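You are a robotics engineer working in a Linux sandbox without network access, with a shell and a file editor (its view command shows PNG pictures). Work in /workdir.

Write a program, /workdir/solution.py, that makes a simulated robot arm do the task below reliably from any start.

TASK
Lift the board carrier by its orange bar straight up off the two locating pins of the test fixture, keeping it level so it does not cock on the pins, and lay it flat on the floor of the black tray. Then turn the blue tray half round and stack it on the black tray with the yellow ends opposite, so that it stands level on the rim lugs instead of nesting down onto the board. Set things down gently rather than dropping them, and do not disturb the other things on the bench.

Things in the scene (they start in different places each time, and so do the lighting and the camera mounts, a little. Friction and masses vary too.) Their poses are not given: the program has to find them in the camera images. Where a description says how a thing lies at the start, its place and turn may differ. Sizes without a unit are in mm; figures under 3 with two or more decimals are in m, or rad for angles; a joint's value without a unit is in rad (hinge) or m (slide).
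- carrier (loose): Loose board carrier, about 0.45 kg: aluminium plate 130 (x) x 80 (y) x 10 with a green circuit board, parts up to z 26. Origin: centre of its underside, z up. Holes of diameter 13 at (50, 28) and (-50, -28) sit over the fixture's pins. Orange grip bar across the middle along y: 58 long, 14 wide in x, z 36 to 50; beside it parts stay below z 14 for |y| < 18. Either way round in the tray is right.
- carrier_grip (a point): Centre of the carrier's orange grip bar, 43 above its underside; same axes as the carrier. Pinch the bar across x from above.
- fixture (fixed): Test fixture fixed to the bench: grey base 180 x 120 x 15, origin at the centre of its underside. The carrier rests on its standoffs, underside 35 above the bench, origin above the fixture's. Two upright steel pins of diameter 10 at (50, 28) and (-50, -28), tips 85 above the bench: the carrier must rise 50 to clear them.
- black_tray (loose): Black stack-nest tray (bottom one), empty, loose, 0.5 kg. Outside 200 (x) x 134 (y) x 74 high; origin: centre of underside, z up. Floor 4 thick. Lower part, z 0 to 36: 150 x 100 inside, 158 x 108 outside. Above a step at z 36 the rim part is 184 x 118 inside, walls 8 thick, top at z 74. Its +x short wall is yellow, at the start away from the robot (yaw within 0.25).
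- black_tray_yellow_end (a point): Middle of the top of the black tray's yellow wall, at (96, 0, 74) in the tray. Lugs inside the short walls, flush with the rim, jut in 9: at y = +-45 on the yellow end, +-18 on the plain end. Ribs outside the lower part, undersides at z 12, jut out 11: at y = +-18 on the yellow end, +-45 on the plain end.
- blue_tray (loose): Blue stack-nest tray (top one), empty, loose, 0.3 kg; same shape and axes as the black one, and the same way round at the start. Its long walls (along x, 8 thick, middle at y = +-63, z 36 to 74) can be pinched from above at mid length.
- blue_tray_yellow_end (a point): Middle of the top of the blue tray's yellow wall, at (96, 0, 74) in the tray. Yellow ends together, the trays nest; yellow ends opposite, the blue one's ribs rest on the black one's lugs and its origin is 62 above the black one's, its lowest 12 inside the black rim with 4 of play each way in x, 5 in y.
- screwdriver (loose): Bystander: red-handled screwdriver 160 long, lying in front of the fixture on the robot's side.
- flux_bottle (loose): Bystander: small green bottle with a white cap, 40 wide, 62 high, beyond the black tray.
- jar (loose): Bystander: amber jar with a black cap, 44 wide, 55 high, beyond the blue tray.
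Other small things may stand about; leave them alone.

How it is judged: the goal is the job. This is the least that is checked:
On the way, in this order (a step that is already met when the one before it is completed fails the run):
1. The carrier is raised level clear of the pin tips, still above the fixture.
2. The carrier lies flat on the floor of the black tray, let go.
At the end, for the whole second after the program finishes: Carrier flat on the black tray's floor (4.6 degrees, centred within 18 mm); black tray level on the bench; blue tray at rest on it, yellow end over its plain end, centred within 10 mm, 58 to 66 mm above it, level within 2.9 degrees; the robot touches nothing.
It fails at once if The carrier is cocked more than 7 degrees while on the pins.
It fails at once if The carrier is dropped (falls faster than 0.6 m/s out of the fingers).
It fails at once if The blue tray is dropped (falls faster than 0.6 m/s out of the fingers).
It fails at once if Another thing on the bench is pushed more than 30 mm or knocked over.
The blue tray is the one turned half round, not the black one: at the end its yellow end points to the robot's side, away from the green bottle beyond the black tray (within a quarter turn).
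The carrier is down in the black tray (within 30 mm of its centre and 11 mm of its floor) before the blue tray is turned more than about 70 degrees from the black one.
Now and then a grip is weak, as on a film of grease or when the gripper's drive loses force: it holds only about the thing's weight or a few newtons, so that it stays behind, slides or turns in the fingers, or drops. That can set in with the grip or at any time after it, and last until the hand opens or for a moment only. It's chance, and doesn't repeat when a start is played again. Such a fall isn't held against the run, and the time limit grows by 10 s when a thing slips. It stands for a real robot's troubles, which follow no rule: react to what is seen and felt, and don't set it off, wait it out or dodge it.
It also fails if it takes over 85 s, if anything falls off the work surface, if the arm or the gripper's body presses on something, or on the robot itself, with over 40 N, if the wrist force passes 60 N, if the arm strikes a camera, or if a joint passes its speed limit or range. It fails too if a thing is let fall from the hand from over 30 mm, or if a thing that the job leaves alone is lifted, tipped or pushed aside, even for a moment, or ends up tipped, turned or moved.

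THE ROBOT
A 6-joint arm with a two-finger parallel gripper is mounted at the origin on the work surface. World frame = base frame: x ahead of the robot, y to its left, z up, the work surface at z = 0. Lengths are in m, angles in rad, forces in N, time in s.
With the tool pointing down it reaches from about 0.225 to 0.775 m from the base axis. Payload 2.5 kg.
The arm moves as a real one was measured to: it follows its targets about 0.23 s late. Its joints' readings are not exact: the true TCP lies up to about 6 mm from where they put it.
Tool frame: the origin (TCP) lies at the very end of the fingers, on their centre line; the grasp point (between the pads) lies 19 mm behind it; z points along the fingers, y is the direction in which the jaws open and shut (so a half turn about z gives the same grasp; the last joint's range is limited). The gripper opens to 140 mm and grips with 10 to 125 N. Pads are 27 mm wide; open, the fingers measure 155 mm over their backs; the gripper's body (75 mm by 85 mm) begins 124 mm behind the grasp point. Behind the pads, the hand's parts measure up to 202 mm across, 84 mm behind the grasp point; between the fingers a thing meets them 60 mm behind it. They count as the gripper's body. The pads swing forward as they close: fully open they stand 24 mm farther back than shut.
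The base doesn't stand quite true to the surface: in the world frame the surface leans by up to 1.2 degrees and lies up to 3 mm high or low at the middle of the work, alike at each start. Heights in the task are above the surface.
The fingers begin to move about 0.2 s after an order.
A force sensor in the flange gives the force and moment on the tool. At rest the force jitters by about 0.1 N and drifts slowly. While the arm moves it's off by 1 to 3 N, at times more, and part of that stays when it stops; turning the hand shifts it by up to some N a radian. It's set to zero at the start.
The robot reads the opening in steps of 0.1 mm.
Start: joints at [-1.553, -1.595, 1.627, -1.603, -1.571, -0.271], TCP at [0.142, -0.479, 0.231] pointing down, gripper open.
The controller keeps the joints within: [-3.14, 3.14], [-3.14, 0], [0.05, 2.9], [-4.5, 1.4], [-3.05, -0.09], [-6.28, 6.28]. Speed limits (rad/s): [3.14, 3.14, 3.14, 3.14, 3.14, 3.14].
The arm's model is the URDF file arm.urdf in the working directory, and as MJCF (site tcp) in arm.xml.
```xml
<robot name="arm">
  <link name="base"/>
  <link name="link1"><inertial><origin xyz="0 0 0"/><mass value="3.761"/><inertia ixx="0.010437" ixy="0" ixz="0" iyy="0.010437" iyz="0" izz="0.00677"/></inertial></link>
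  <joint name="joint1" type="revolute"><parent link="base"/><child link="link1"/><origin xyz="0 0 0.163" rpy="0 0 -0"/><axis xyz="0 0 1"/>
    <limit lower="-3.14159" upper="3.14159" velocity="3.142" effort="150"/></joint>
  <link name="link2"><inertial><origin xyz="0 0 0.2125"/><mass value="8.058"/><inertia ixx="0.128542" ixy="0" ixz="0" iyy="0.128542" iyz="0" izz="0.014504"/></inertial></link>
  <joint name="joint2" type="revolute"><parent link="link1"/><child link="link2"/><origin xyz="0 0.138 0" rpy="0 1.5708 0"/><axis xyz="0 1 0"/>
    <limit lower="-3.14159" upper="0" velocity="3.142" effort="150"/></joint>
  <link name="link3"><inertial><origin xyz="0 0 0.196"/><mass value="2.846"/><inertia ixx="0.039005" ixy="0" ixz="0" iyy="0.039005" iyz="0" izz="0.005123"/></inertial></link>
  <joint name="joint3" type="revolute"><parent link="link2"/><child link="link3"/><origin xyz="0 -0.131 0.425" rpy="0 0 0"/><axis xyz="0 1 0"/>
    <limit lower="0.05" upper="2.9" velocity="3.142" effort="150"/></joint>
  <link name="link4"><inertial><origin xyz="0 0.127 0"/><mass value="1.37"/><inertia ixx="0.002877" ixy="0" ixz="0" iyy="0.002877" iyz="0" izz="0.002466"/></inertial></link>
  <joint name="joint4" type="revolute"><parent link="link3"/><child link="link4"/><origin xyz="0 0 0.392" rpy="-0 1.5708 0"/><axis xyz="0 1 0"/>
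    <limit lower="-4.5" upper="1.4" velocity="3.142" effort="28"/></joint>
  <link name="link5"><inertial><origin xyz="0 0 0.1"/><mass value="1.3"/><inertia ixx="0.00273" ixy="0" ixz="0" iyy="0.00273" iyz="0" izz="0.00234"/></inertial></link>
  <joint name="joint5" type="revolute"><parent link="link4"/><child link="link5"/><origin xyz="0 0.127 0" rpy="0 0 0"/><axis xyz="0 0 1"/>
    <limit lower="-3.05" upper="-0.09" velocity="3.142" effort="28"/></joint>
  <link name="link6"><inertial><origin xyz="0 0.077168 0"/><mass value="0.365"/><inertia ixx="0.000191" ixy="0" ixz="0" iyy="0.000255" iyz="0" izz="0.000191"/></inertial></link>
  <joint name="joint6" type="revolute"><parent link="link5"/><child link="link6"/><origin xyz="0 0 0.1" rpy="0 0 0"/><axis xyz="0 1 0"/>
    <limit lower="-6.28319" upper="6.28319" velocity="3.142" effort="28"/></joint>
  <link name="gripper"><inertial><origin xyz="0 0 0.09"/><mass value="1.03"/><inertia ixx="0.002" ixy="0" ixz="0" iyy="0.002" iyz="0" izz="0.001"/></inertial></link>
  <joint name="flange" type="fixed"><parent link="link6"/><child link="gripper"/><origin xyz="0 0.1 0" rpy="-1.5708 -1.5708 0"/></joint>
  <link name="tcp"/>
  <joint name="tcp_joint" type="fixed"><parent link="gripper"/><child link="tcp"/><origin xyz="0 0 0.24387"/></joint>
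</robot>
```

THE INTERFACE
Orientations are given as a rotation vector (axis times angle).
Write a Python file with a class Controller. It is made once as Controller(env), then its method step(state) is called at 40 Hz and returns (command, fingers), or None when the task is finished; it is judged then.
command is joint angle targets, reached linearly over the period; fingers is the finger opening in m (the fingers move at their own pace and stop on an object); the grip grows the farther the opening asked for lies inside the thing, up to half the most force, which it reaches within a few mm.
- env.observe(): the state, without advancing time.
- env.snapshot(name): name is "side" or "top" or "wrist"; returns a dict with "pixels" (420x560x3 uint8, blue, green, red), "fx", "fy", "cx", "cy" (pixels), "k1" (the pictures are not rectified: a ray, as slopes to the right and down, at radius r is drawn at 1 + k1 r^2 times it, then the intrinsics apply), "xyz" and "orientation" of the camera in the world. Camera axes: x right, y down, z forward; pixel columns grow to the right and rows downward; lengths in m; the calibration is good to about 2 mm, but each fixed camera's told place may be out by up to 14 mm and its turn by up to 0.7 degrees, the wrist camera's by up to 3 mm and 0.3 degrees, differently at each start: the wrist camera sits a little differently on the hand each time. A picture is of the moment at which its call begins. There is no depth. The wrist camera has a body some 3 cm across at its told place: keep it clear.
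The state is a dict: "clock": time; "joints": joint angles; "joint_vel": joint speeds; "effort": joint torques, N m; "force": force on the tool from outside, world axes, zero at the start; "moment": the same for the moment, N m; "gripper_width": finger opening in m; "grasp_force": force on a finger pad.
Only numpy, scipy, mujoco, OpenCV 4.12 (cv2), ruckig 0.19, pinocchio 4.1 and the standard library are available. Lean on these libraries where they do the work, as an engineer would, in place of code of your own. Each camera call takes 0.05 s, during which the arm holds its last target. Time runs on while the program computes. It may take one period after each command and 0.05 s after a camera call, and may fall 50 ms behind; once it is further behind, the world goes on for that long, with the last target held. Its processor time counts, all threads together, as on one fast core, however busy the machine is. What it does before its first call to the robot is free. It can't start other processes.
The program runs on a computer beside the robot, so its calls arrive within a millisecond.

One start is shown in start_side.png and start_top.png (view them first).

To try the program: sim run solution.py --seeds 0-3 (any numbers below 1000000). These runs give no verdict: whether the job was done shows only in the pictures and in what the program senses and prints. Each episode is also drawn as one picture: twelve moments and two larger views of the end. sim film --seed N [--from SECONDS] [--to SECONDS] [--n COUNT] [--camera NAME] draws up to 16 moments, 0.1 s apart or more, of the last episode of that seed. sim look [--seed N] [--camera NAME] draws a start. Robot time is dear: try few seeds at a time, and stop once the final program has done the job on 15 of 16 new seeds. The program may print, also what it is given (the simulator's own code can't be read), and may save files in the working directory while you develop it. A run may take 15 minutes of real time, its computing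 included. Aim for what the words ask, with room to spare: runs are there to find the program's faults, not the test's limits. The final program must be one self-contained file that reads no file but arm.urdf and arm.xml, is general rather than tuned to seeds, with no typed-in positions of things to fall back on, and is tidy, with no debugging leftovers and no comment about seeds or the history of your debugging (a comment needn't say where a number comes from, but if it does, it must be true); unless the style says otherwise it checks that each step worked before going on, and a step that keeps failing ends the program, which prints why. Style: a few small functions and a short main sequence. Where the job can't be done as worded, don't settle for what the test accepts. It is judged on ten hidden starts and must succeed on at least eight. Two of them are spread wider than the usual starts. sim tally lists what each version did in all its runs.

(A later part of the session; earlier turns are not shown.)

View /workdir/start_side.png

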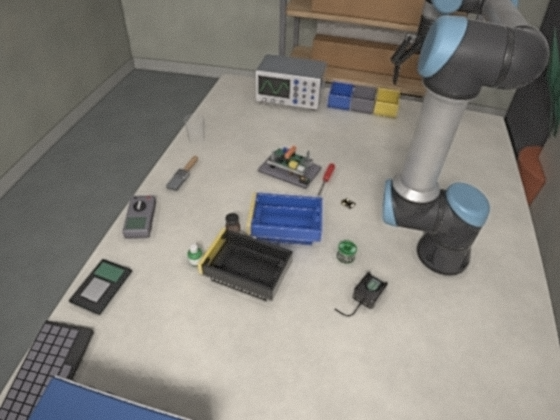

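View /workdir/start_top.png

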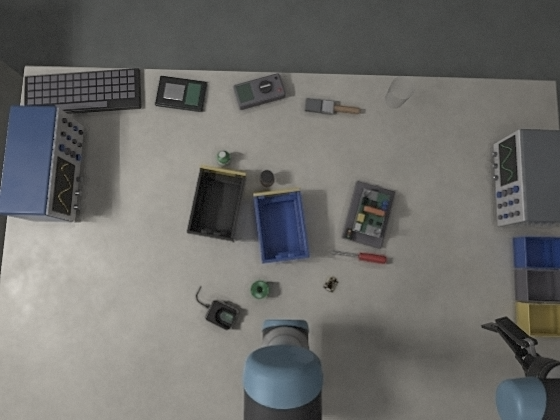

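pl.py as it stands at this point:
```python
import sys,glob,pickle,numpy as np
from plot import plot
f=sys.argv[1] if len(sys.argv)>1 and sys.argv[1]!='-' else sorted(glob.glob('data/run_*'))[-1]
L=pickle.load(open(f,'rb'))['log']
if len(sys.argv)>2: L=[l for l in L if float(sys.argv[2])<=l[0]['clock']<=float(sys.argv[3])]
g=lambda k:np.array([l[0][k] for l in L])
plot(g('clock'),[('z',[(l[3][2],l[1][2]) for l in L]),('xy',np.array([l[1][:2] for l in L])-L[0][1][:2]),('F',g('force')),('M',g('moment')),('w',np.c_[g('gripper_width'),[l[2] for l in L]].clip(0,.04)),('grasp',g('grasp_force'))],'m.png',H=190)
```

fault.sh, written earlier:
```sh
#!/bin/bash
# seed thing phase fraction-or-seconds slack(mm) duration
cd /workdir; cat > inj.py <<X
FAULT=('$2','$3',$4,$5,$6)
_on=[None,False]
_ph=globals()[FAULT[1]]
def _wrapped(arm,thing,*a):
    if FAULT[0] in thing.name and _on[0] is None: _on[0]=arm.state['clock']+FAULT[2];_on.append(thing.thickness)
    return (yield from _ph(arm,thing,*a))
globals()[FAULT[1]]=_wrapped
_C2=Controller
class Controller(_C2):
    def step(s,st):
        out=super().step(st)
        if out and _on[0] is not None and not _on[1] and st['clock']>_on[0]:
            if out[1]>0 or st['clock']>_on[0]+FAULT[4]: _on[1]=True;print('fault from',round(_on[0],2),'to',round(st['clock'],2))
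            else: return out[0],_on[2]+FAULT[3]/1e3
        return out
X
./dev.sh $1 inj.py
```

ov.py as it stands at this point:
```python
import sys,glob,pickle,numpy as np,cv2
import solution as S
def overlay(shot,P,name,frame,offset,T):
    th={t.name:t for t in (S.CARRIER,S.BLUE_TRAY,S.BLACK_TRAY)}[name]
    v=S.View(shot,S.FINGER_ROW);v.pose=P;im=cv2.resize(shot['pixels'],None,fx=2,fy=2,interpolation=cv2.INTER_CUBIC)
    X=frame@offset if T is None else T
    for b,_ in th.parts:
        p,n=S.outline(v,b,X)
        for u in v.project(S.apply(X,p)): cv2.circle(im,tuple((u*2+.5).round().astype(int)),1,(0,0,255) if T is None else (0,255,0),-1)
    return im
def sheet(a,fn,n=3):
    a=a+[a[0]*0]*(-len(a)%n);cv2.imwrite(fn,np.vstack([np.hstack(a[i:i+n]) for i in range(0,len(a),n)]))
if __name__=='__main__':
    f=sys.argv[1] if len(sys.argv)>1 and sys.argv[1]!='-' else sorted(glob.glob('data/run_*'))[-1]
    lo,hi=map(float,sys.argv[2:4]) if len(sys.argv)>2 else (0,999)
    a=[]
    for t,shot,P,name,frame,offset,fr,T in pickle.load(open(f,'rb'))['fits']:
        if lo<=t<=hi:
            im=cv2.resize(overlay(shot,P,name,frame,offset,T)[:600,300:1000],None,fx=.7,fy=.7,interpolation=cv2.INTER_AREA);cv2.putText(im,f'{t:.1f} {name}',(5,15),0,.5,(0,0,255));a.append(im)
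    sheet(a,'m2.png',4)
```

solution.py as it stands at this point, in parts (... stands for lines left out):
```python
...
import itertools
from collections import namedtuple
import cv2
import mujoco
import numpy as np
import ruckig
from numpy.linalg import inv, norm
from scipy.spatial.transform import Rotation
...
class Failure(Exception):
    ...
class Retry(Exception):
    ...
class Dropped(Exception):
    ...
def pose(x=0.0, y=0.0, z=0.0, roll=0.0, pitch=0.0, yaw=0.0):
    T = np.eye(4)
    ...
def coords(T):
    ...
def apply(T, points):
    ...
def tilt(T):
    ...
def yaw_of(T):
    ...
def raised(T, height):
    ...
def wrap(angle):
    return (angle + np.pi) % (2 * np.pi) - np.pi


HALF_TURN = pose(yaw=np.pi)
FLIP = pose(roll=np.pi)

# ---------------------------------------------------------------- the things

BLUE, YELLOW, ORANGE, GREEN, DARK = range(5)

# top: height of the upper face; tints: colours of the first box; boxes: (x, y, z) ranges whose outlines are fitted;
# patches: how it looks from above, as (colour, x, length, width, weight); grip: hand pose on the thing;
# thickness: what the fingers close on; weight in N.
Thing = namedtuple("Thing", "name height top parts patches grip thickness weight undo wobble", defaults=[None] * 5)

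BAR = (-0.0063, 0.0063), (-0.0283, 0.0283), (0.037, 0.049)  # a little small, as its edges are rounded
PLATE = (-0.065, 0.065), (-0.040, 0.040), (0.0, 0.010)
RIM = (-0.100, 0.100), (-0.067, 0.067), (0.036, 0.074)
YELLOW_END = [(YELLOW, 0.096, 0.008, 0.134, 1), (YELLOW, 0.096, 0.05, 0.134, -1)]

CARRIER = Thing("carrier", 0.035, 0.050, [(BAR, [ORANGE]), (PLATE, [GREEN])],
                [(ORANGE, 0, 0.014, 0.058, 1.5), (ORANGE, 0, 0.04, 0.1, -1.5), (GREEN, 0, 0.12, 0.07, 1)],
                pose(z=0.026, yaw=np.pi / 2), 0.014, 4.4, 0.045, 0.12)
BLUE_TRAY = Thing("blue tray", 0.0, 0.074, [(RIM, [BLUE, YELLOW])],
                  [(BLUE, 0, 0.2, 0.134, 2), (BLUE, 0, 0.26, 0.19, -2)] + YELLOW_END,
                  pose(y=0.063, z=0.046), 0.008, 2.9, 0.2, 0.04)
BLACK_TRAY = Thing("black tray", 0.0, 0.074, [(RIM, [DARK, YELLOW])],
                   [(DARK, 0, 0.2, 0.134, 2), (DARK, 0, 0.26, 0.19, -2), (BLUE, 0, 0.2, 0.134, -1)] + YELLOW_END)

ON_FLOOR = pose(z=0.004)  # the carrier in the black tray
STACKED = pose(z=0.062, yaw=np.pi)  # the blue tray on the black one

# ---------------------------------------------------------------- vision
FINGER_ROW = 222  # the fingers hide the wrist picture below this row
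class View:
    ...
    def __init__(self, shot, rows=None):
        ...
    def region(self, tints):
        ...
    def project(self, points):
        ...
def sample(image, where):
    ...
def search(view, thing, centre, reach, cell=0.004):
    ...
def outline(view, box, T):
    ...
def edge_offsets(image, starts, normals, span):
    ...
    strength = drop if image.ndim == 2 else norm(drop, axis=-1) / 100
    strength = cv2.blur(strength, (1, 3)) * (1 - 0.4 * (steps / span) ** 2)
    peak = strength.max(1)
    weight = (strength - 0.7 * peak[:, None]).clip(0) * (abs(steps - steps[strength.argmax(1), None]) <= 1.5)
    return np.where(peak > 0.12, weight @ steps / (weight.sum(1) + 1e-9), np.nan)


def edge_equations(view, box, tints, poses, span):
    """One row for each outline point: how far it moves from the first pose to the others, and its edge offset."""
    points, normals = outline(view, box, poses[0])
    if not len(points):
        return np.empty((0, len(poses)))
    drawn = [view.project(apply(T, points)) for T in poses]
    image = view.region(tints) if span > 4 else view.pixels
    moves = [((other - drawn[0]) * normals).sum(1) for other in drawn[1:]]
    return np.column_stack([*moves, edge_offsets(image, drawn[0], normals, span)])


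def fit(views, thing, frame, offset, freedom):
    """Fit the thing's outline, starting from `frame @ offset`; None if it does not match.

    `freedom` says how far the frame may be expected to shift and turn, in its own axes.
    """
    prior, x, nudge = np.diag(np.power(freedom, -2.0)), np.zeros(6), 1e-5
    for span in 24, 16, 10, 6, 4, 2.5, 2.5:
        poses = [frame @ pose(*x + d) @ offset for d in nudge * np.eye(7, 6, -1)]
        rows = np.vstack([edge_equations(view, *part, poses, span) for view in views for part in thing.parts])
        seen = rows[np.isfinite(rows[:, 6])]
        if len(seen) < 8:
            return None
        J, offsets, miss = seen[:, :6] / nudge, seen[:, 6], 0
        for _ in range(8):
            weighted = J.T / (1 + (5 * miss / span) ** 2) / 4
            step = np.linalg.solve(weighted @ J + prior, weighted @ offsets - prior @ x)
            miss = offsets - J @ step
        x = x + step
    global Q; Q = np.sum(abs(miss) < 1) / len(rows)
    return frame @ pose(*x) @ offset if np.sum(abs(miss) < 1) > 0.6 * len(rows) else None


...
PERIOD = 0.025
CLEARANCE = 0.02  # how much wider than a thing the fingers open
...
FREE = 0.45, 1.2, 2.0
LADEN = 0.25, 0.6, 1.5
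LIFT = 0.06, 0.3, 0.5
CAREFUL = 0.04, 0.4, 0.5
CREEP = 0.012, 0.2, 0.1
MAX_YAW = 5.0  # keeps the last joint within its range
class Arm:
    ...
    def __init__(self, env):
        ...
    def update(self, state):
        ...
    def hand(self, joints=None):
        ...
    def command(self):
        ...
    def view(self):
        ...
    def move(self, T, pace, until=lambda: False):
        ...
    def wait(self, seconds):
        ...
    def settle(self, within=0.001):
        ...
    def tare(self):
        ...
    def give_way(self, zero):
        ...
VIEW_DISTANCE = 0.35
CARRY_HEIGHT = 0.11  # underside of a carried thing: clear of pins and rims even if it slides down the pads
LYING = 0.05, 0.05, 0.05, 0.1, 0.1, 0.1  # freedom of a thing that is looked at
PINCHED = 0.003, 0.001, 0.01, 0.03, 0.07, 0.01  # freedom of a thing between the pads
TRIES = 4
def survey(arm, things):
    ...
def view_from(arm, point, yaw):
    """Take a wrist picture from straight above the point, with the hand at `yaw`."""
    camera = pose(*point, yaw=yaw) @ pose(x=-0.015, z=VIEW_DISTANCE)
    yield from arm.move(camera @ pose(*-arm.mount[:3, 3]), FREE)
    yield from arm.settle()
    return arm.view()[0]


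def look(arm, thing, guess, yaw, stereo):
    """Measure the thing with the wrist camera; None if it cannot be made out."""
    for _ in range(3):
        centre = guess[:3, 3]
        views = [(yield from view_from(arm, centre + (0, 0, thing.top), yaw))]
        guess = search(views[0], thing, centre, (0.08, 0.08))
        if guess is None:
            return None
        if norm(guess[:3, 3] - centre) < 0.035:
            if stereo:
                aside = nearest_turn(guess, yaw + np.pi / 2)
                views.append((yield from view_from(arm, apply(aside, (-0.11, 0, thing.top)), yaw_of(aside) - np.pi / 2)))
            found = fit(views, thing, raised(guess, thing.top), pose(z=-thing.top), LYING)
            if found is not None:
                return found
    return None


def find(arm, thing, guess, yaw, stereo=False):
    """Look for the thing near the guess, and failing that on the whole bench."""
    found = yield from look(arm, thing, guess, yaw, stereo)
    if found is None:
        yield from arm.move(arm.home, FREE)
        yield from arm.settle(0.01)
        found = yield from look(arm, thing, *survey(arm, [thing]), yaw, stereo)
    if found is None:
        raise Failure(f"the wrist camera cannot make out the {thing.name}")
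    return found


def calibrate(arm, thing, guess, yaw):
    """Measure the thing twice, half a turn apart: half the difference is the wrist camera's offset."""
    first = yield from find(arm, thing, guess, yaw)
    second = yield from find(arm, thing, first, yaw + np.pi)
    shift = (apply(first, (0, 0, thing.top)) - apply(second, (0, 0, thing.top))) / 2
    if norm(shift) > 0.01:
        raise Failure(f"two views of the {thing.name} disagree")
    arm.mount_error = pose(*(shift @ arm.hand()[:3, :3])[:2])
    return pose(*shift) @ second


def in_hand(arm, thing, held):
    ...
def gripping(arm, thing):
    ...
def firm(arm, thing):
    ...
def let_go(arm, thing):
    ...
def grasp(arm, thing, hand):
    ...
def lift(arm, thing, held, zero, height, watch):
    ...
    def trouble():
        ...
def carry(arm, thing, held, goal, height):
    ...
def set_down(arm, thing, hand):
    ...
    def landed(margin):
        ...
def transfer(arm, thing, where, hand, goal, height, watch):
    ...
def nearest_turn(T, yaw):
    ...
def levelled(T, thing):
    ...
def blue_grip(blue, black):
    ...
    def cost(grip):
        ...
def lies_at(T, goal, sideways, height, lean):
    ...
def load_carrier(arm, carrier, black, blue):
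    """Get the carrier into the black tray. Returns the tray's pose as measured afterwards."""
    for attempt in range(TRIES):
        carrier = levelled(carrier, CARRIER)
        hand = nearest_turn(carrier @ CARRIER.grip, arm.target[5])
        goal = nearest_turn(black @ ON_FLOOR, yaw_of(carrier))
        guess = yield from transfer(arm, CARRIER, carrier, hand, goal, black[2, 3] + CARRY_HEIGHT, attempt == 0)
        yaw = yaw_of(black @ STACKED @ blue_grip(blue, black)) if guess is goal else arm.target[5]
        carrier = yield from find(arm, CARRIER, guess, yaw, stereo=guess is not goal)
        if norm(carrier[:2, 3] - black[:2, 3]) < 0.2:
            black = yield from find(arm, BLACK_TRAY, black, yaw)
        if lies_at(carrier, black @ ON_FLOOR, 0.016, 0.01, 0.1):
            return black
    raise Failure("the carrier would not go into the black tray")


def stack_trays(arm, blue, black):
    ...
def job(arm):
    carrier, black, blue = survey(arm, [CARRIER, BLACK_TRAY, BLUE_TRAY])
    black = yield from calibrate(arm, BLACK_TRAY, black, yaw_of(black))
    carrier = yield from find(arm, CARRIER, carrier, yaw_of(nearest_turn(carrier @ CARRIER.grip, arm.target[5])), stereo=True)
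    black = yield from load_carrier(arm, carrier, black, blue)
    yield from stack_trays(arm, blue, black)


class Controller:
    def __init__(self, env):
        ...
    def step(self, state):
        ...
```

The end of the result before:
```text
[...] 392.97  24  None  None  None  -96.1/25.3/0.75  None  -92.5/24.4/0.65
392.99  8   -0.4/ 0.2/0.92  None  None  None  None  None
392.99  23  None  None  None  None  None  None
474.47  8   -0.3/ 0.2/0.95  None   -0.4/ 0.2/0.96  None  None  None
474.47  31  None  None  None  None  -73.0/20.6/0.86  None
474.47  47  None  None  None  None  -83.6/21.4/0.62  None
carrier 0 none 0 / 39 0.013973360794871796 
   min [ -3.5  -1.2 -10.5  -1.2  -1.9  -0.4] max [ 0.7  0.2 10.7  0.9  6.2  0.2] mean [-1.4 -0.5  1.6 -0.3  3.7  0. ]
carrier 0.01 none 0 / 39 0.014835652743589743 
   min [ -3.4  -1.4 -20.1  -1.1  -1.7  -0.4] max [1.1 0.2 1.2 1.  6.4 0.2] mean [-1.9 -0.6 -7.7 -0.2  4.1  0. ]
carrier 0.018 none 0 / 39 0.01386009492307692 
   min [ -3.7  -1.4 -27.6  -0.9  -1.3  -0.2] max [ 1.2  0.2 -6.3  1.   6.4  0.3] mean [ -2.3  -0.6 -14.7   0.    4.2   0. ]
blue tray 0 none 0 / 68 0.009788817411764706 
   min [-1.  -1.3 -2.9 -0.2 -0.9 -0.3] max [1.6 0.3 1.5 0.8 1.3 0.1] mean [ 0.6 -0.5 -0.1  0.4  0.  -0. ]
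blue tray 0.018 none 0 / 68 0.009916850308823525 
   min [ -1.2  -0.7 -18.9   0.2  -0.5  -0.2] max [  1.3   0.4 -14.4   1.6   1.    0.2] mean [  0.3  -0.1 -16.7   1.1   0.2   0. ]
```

```bash
cd /workdir; python3 - <<'E'
s=open('solution.py').read()
def rep(a,b):
    global s
    assert s.count(a)==1,a
    s=s.replace(a,b)
rep('top parts patches','top tints boxes patches')
rep('thickness weight undo wobble", defaults=[None] * 5','thickness weight undo wobble", defaults=[None] * 5')
rep('[(BAR, [ORANGE]), (PLATE, [GREEN])]','[ORANGE], [BAR, PLATE]')
rep('[(RIM, [BLUE, YELLOW])]','[BLUE, YELLOW], [RIM]')
rep('[(RIM, [DARK, YELLOW])]','[DARK, YELLOW], [RIM]')
rep('def edge_equations(view, box, tints, poses, span)','def edge_equations(view, image, box, poses, span)')
rep('    image = view.region(tints) if span > 4 else view.pixels\n','')
rep('''    for span in 24, 16, 10, 6, 4, 2.5, 2.5:
''','''    by_colour = [(view, view.region(thing.tints), thing.boxes[0]) for view in views]
    by_contrast = [(view, view.pixels, box) for view in views for box in thing.boxes]
    for span, outlines in zip((24, 12, 6, 4, 2.5, 2.5), [by_colour] * 3 + [by_contrast] * 3):
''')
rep("edge_equations(view, *part, poses, span) for view in views for part in thing.parts","edge_equations(*each, poses, span) for each in outlines")
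rep("guess, yaw, stereo):","guess, yaw):")
rep("if stereo:","if thing is CARRIER:  # too small for its size in one picture to give its height")
rep("yaw, stereo=False):","yaw):")
rep("look(arm, thing, guess, yaw, stereo)","look(arm, thing, guess, yaw)")
rep("[thing]), yaw, stereo)","[thing]), yaw)")
rep(", stereo=True","")
rep('''        yaw = yaw_of(black @ STACKED @ blue_grip(blue, black)) if guess is goal else arm.target[5]
        carrier = yield from find(arm, CARRIER, guess, yaw, stereo=guess is not goal)
''','''        carrier = yield from find(arm, CARRIER, guess, arm.target[5])
''')
rep("find(arm, BLACK_TRAY, black, yaw)","find(arm, BLACK_TRAY, black, yaw_of(black @ STACKED @ blue_grip(blue, black)))")
rep("ON_FLOOR, 0.016, 0.01, 0.1)","ON_FLOOR, 0.016, 0.008, 0.1)")
open('solution.py','w').write(s)
t=open('ov.py').read().replace("for b,_ in th.parts:","for b in th.boxes:")
open('ov.py','w').write(t)
E
./fault.sh 7 carrier carry 1.55 1 0.4; python3 ov.py - 14 40; cp m2.png m3.png; ./fault.sh 3 blue carry 1.2 1 0.4;  python3 ov.py - 36 80
```

```text
seed 7: ran (33.02 s, 1.25 s of it while the program computed)
  peaks (forces smoothed over 0.04 s; joint_speed as a share of its limit): {'wrist_N': 7.24, 'joint_speed': 0.65}
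  printed:
      3.5 seen black tray [449.42 222.88  -2.86   0.46   0.8    9.59] 1.0
      6.1 seen black tray [452.48 221.93  -2.78   0.69   0.52   9.57] 0.98
      9.4 seen carrier [ 570.33 -398.67   22.97    0.02    1.25   -8.9 ] 0.84
     15.1 touch 3.5
    carrier: it slipped or stuck while being lifted
     18.9 seen carrier [ 570.98 -398.4    22.47   -0.21   -1.34  171.81] 0.85
    fault from 26.25 to 26.68
    carrier: it fell out of the fingers
    search failed carrier
    search failed carrier
    Stopped: the top camera does not see the carrier
    data/run_1799218710.76.pkl
seed 7 drawn, picture: /workdir/pics/film_15_7.png
1 run
seed 3: ran (79.98 s, 1.55 s of it while the program computed)
  peaks (forces smoothed over 0.04 s; joint_speed as a share of its limit): {'wrist_N': 8.02, 'joint_speed': 0.67}
  printed:
      2.5 seen black tray [ 514.5  -279.69   -8.25    1.33    1.14  -13.54] 1.0
      5.1 seen black tray [ 516.09 -282.22   -8.04    0.45    0.71  -13.52] 1.0
      8.6 seen carrier [385.99 330.64  33.28  -2.02   0.8    3.52] 0.82
     21.3 touch -0.9
     25.2 seen carrier [ 522.06 -284.59   -2.91    0.87    8.21  166.22] 0.76
     27.0 seen black tray [ 515.13 -280.68   -8.18    1.03    1.05  -13.54] 1.0
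     34.4 held carrier [-0.25  0.89 -7.3   1.34 -0.96  0.38] w 11.6 g 60.8 0.86
     38.8 touch -1.5
     42.7 seen carrier [ 521.56 -283.19   -3.58    1.59    9.02  166.54] 0.74
     44.4 seen black tray [ 515.31 -280.23   -8.23    1.49    1.13  -13.54] 1.0
     51.9 held carrier [-0.08  0.91 -6.45  1.24 -1.26  0.12] w 11.8 g 60.8 0.85
     55.2 touch 8.2
     59.0 seen carrier [ 519.26 -282.29   -4.23    1.36    7.9   167.57] 0.73
     60.8 seen black tray [ 515.45 -280.53   -8.06    1.47    1.11  -13.27] 1.0
     68.3 held carrier [-3.18  0.21 -8.66  0.54  2.23 -0.3 ] w 11.7 g 60.8 0.95
     72.8 touch -2.9
     76.7 seen carrier [ 507.37 -282.16   -1.95    0.86   -7.67  166.79] 0.84
     78.4 seen black tray [ 515.31 -280.2    -7.98    1.69    1.09  -13.31] 1.0
    Stopped: the carrier would not go into the black tray
    data/run_1799218743.22.pkl
seed 3 drawn, picture: /workdir/pics/film_16_3.png
1 run
```

```bash
cd /workdir; python3 ov.py data/run_1799218743.22.pkl 8 27; cp m2.png m4.png; python3 ov.py data/run_1799218710.76.pkl 9 16; python3 -c "
import pickle,cv2,numpy as np
S=pickle.load(open('data/run_1799218710.76.pkl','rb'))['search']
cv2.imwrite('m3.png',np.hstack([s[0]['pixels'] for s in S[-2:]]))"
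```

View /workdir/m4.png

View /workdir/m2.png

View /workdir/m3.png

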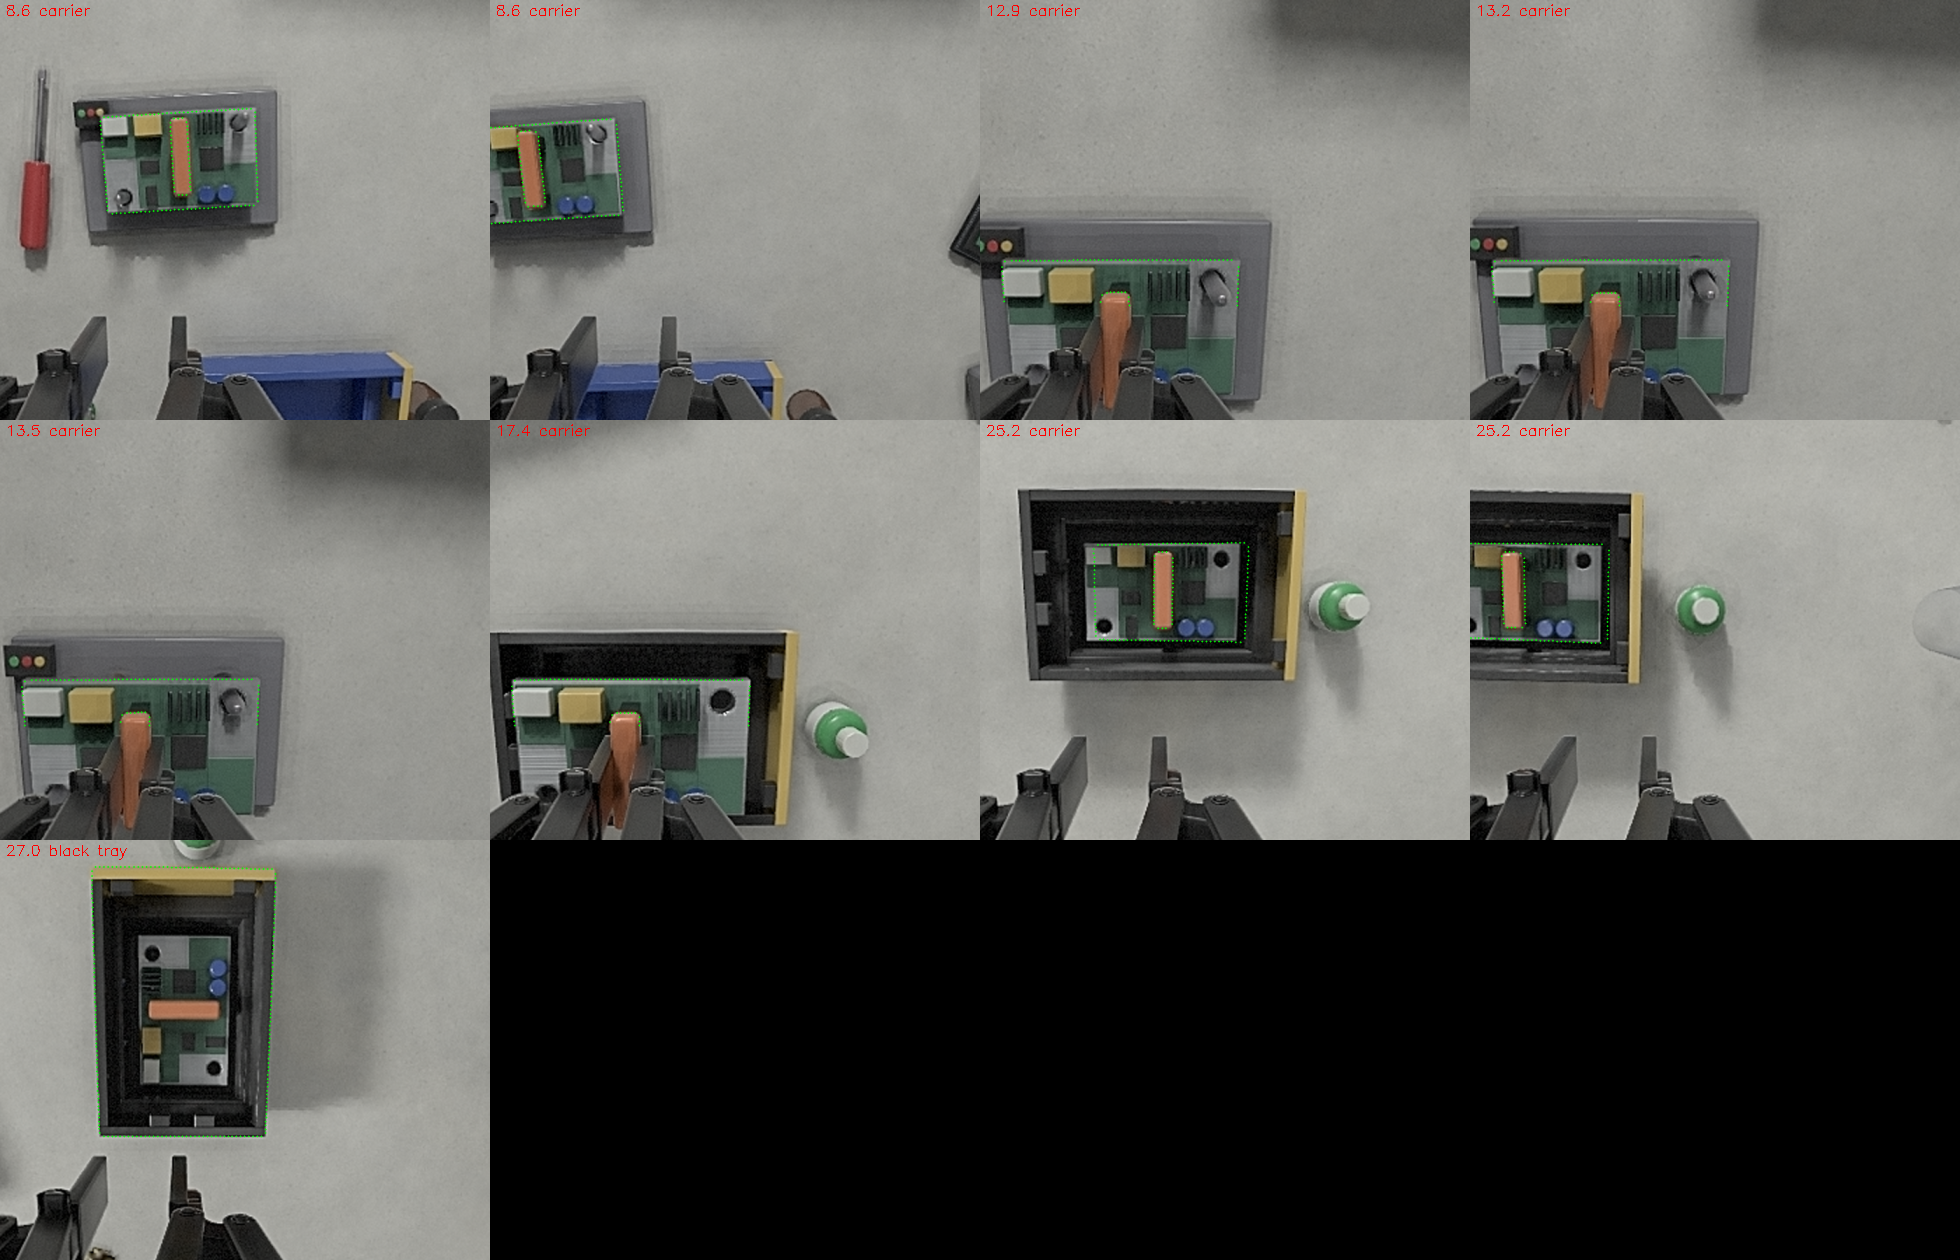

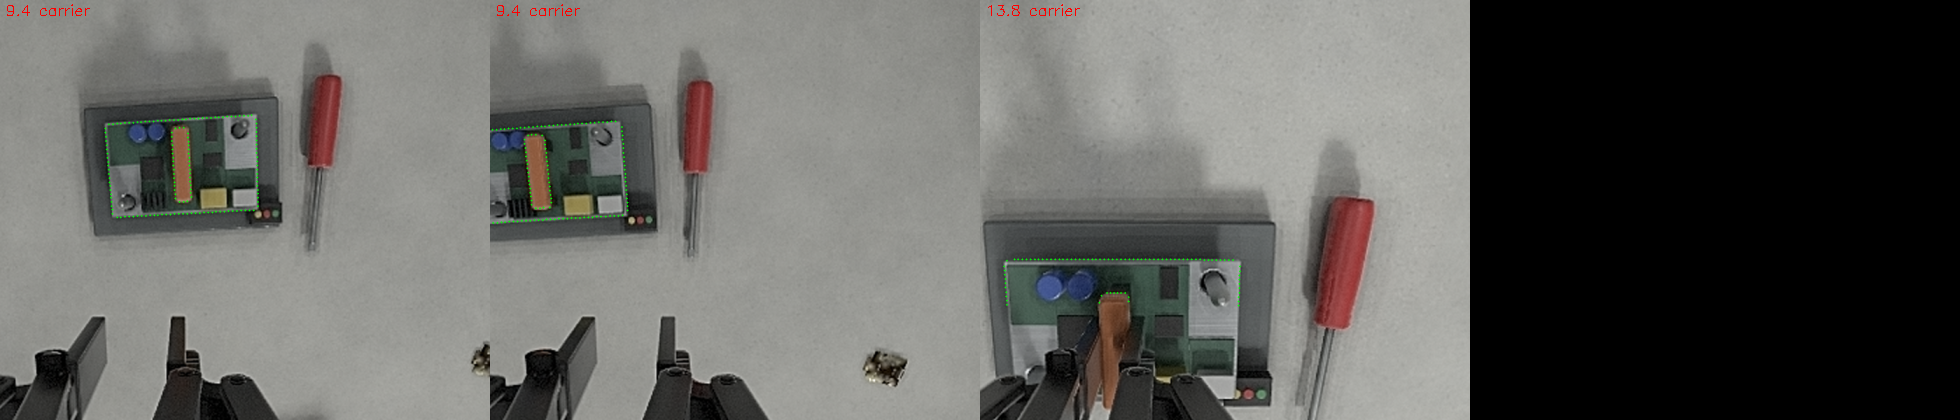

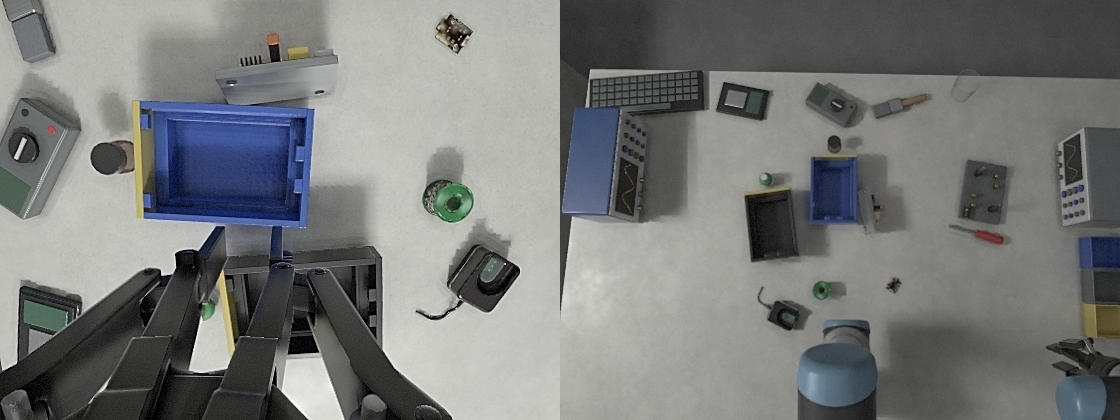

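```bash
cd /workdir; python3 pl.py data/run_1799218710.76.pkl 11 17; python3 -c "
import pickle,numpy as np
np.set_printoptions(suppress=True,precision=2)
for s,t,f,h in pickle.load(open('data/run_1799218710.76.pkl','rb'))['log']:
    if 13.4<s['clock']<14.6: print(round(s['clock'],3),round(h[2]*1e3,1),round(s['gripper_width']*1e3,1),round(s['grasp_force'],2),s['force'])"
```

View /workdir/m.png

```text
13.425 49.2 12.4 36.19 [ 0.14 -0.39  0.13]
13.45 49.1 12.6 32.54 [ 0.12 -0.46  1.65]
13.475 49.1 12.7 31.38 [ 0.19 -0.26  2.23]
13.5 49.1 12.7 30.84 [ 0.37 -0.04  2.37]
13.525 49.1 12.7 30.64 [ 0.18 -0.24  2.09]
13.55 49.1 12.7 30.57 [ 0.09 -0.32  2.2 ]
13.575 49.1 12.7 30.55 [ 0.23 -0.23  2.31]
13.6 49.1 12.7 30.54 [ 0.19 -0.42  2.37]
13.625 49.1 12.7 30.52 [ 0.39 -0.24  1.83]
13.65 49.1 12.7 30.49 [ 0.54 -0.74  1.28]
13.675 49.1 12.7 30.38 [ 0.99 -1.21  0.06]
13.7 49.2 12.7 30.28 [ 1.05 -0.79 -0.92]
13.725 49.2 12.7 30.18 [ 0.37 -1.11 -1.77]
13.75 49.4 12.7 30.07 [ 0.26 -0.87 -2.37]
13.825 50.5 12.7 29.23 [ 0.48 -0.72 -2.29]
13.85 51.1 12.7 28.84 [ 0.53 -0.66 -2.37]
13.875 51.7 12.7 28.44 [ 0.12 -0.64 -2.4 ]
13.9 52.3 12.7 28.03 [-0.04 -0.84 -2.71]
13.925 52.8 10.7 67.91 [-1.28 -0.95 -4.85]
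13.95 53.3 10.7 67.75 [-0.18 -0.94 -5.29]
13.975 53.6 10.7 67.73 [ 0.31 -0.53 -5.49]
14.0 54.0 10.7 67.73 [ 0.1  -0.67 -5.49]
14.025 54.3 10.7 67.74 [ 0.13 -0.18 -5.33]
14.05 54.6 10.7 67.74 [ 0.46 -0.86 -5.31]
14.075 54.8 10.7 67.73 [ 0.16 -0.99 -5.2 ]
14.1 55.0 10.7 67.74 [ 0.45 -0.78 -5.42]
14.125 55.2 10.7 67.73 [ 0.22 -0.51 -5.23]
14.15 55.3 10.7 67.73 [ 0.08 -0.76 -5.15]
14.175 55.4 10.7 67.73 [ 0.14 -1.1  -5.23]
14.2 55.5 10.7 67.73 [ 0.16 -1.04 -5.28]
14.225 55.5 10.7 67.73 [-0.26 -0.83 -5.39]
14.25 55.6 10.7 67.73 [ 0.26 -0.96 -5.17]
14.275 55.7 10.7 67.73 [ 0.06 -1.1  -5.27]
14.3 55.7 10.7 67.73 [ 0.1  -1.   -5.41]
14.325 55.7 10.7 67.73 [-0.17 -1.03 -5.26]
14.35 55.7 10.7 67.73 [ 0.32 -1.16 -5.37]
14.375 55.8 10.7 67.73 [ 0.15 -1.22 -5.6 ]
14.4 55.8 10.7 67.73 [ 0.22 -0.98 -5.13]
14.425 55.8 10.7 67.73 [ 0.13 -0.94 -5.23]
14.45 55.8 10.7 67.73 [ 0.14 -0.81 -5.7 ]
14.475 55.8 10.7 67.73 [ 0.18 -1.05 -5.22]
14.5 55.8 10.7 67.73 [-0.   -1.17 -5.36]
14.525 55.8 10.7 67.73 [-0.12 -0.9  -5.59]
14.55 55.8 10.7 67.73 [ 0.16 -0.97 -5.25]
14.575 55.7 10.7 67.73 [-0.2  -0.94 -5.32]
```

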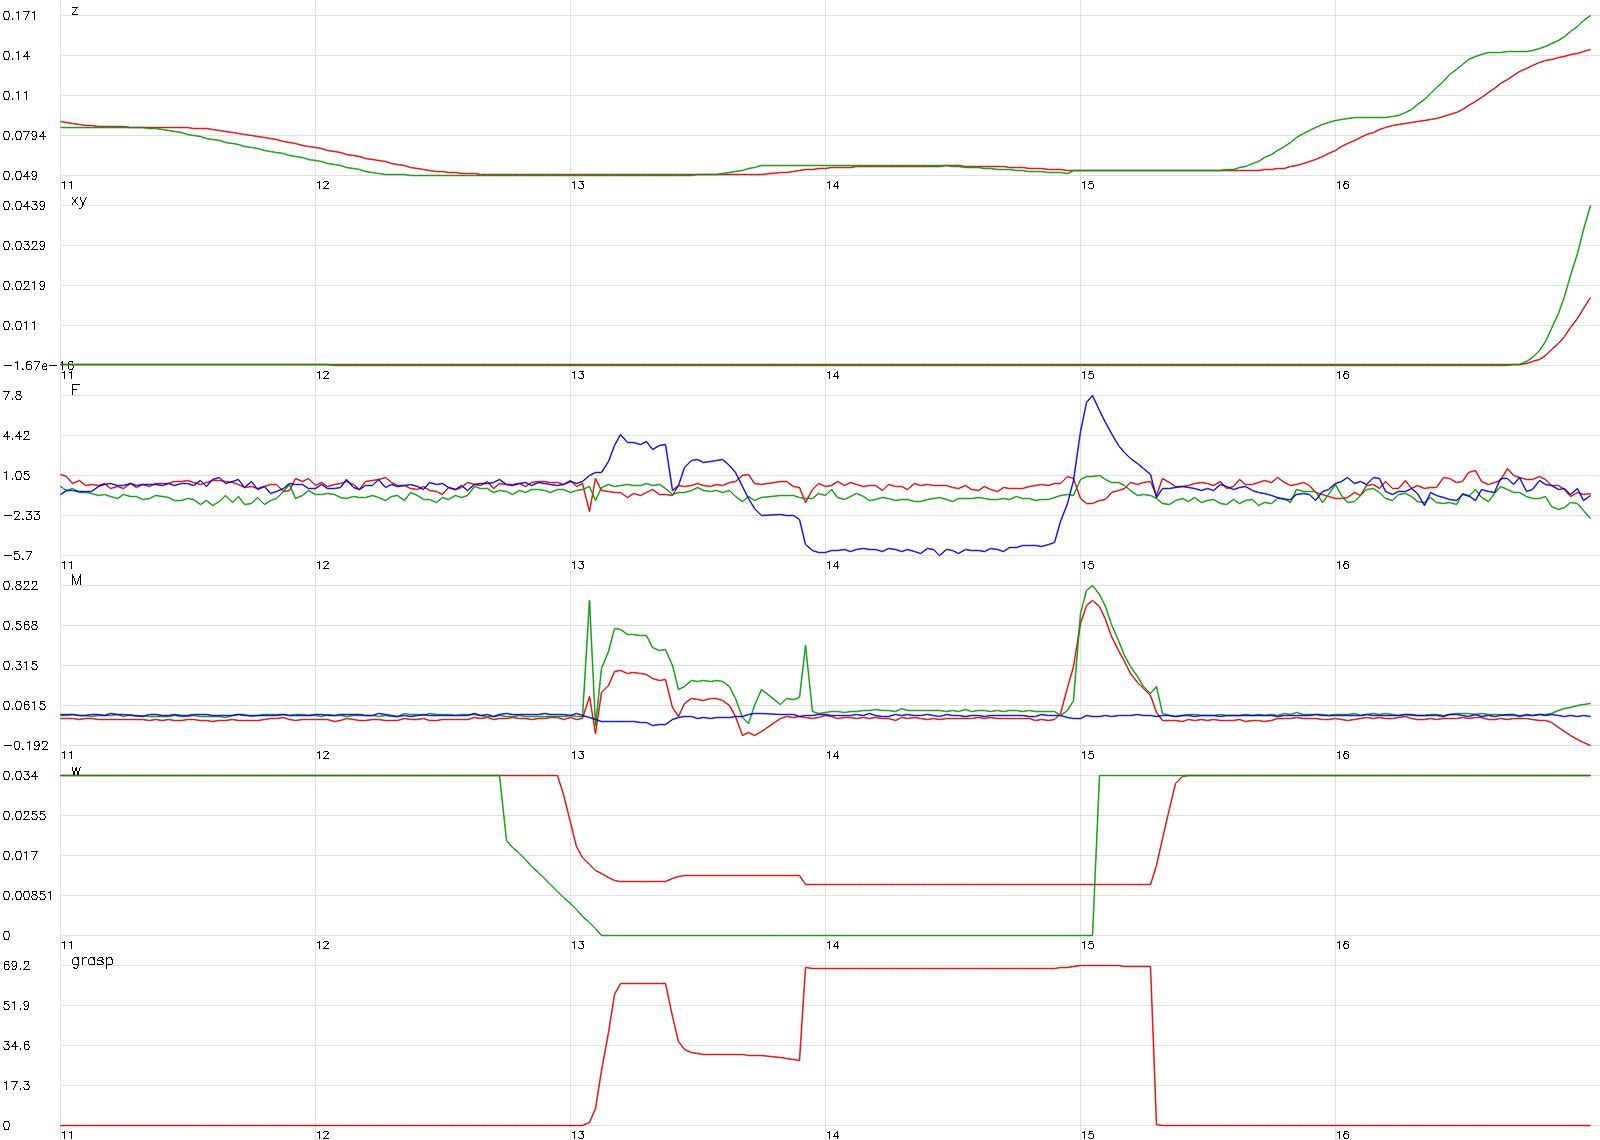

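```bash
cd /workdir; cat > t12.py <<'E'
from ov import *
np.set_printoptions(suppress=True,precision=1,linewidth=200)
K=np.array([1e3]*3+[57.3]*3)
def pairs():
  for f in sorted(glob.glob('data/run_*'))[9:]:
    F=[x for x in pickle.load(open(f,'rb'))['fits'] if x[3]=='carrier' and x[6][1]>.005]
    for a,b in zip(F[::2],F[1::2]):
        V=[]
        for x in a,b: v=S.View(x[1],222);v.pose=x[2];V.append(v)
        yield f[-10:-4],round(a[0],1),V,a[4],a[5]
if __name__=='__main__':
  for f,t,V,frame,off in pairs():
    print(f,t)
    for n,vs,th in [('one',V[:1],S.CARRIER),('two',V,S.CARRIER),('bar',V,S.CARRIER._replace(boxes=[S.BAR])),('flat',V,S.CARRIER._replace(boxes=[S.BAR,S.PLATE[:2]+((.008,.01),)]))]:
        T=S.fit(vs,th,frame,off,(.05,.05,.05,.1,.02,.1));print('   ',n,None if T is None else S.coords(T@S.pose(z=.043))*K-[0,0,43,0,0,0],round(S.Q,2))
E
OMP_NUM_THREADS=1 python3 t12.py
```

```text
710.76 9.4
    one [ 570.7 -398.7   25.1   -0.8    0.3   -9.1] 0.99
    two [ 570.9 -398.7   23.8   -0.2    0.5   -9. ] 0.89
    bar [ 570.7 -398.6   24.9   -0.1    0.1   -9.3] 0.99
    flat [ 570.9 -398.7   23.7   -0.3    0.6   -9. ] 0.89
710.76 18.9
    one [ 571.1 -398.5   24.7    0.9   -0.1  171.5] 0.91
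    two [ 571.4 -398.5   23.8    0.5   -0.5  171.5] 0.87
    bar [ 571.2 -398.3   25.1   -1.    -0.   171.8] 0.92
    flat [ 571.4 -398.5   23.8    0.5   -0.5  171.6] 0.88
743.22 8.6
    one [386.7 332.6  29.5  -2.3   0.8   2.9] 0.91
    two [386.4 332.1  33.   -1.9   0.6   3.5] 0.8
    bar [387.1 332.1  36.3   0.9   0.    2.9] 1.0
    flat [386.3 332.1  33.   -1.9   0.6   3.5] 0.83
743.22 25.2
    one [ 515.5 -282.3   -2.9    0.4   -0.5  166.6] 1.0
    two [ 515.4 -282.6   -3.1    0.4   -0.7  166.5] 0.95
    bar [ 515.7 -282.2   -4.2    0.7   -0.1  166.8] 0.82
    flat [ 515.6 -282.6   -3.3    0.5   -0.8  166.5] 0.94
743.22 42.7
    one [ 514.6 -280.5   -2.5    0.3   -0.5  166.1] 1.0
    two [ 514.6 -280.7   -3.1    0.4   -0.6  166.3] 0.91
    bar [ 514.8 -280.4   -4.3    0.3   -0.1  166.7] 0.82
    flat [ 514.8 -280.7   -3.2    0.5   -0.7  166.3] 0.9
743.22 59.0
    one [ 513.3 -279.7   -2.6    0.7   -0.4  167.2] 1.0
    two [ 513.2 -280.    -3.1    0.7   -0.6  167.3] 0.92
    bar [ 513.5 -279.8   -4.     0.3   -0.1  167.7] 0.82
    flat [ 513.5 -280.    -3.1    0.7   -0.7  167.2] 0.92
743.22 76.7
    one [ 513.3 -283.2   -1.9    0.7   -0.4  166.9] 1.0
    two [ 513.3 -283.    -3.     0.8   -0.5  166.9] 1.0
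    bar [ 513.4 -282.9   -3.3   -0.3   -0.1  166.8] 1.0
    flat [ 513.3 -283.    -3.     0.8   -0.6  166.9] 1.0
```

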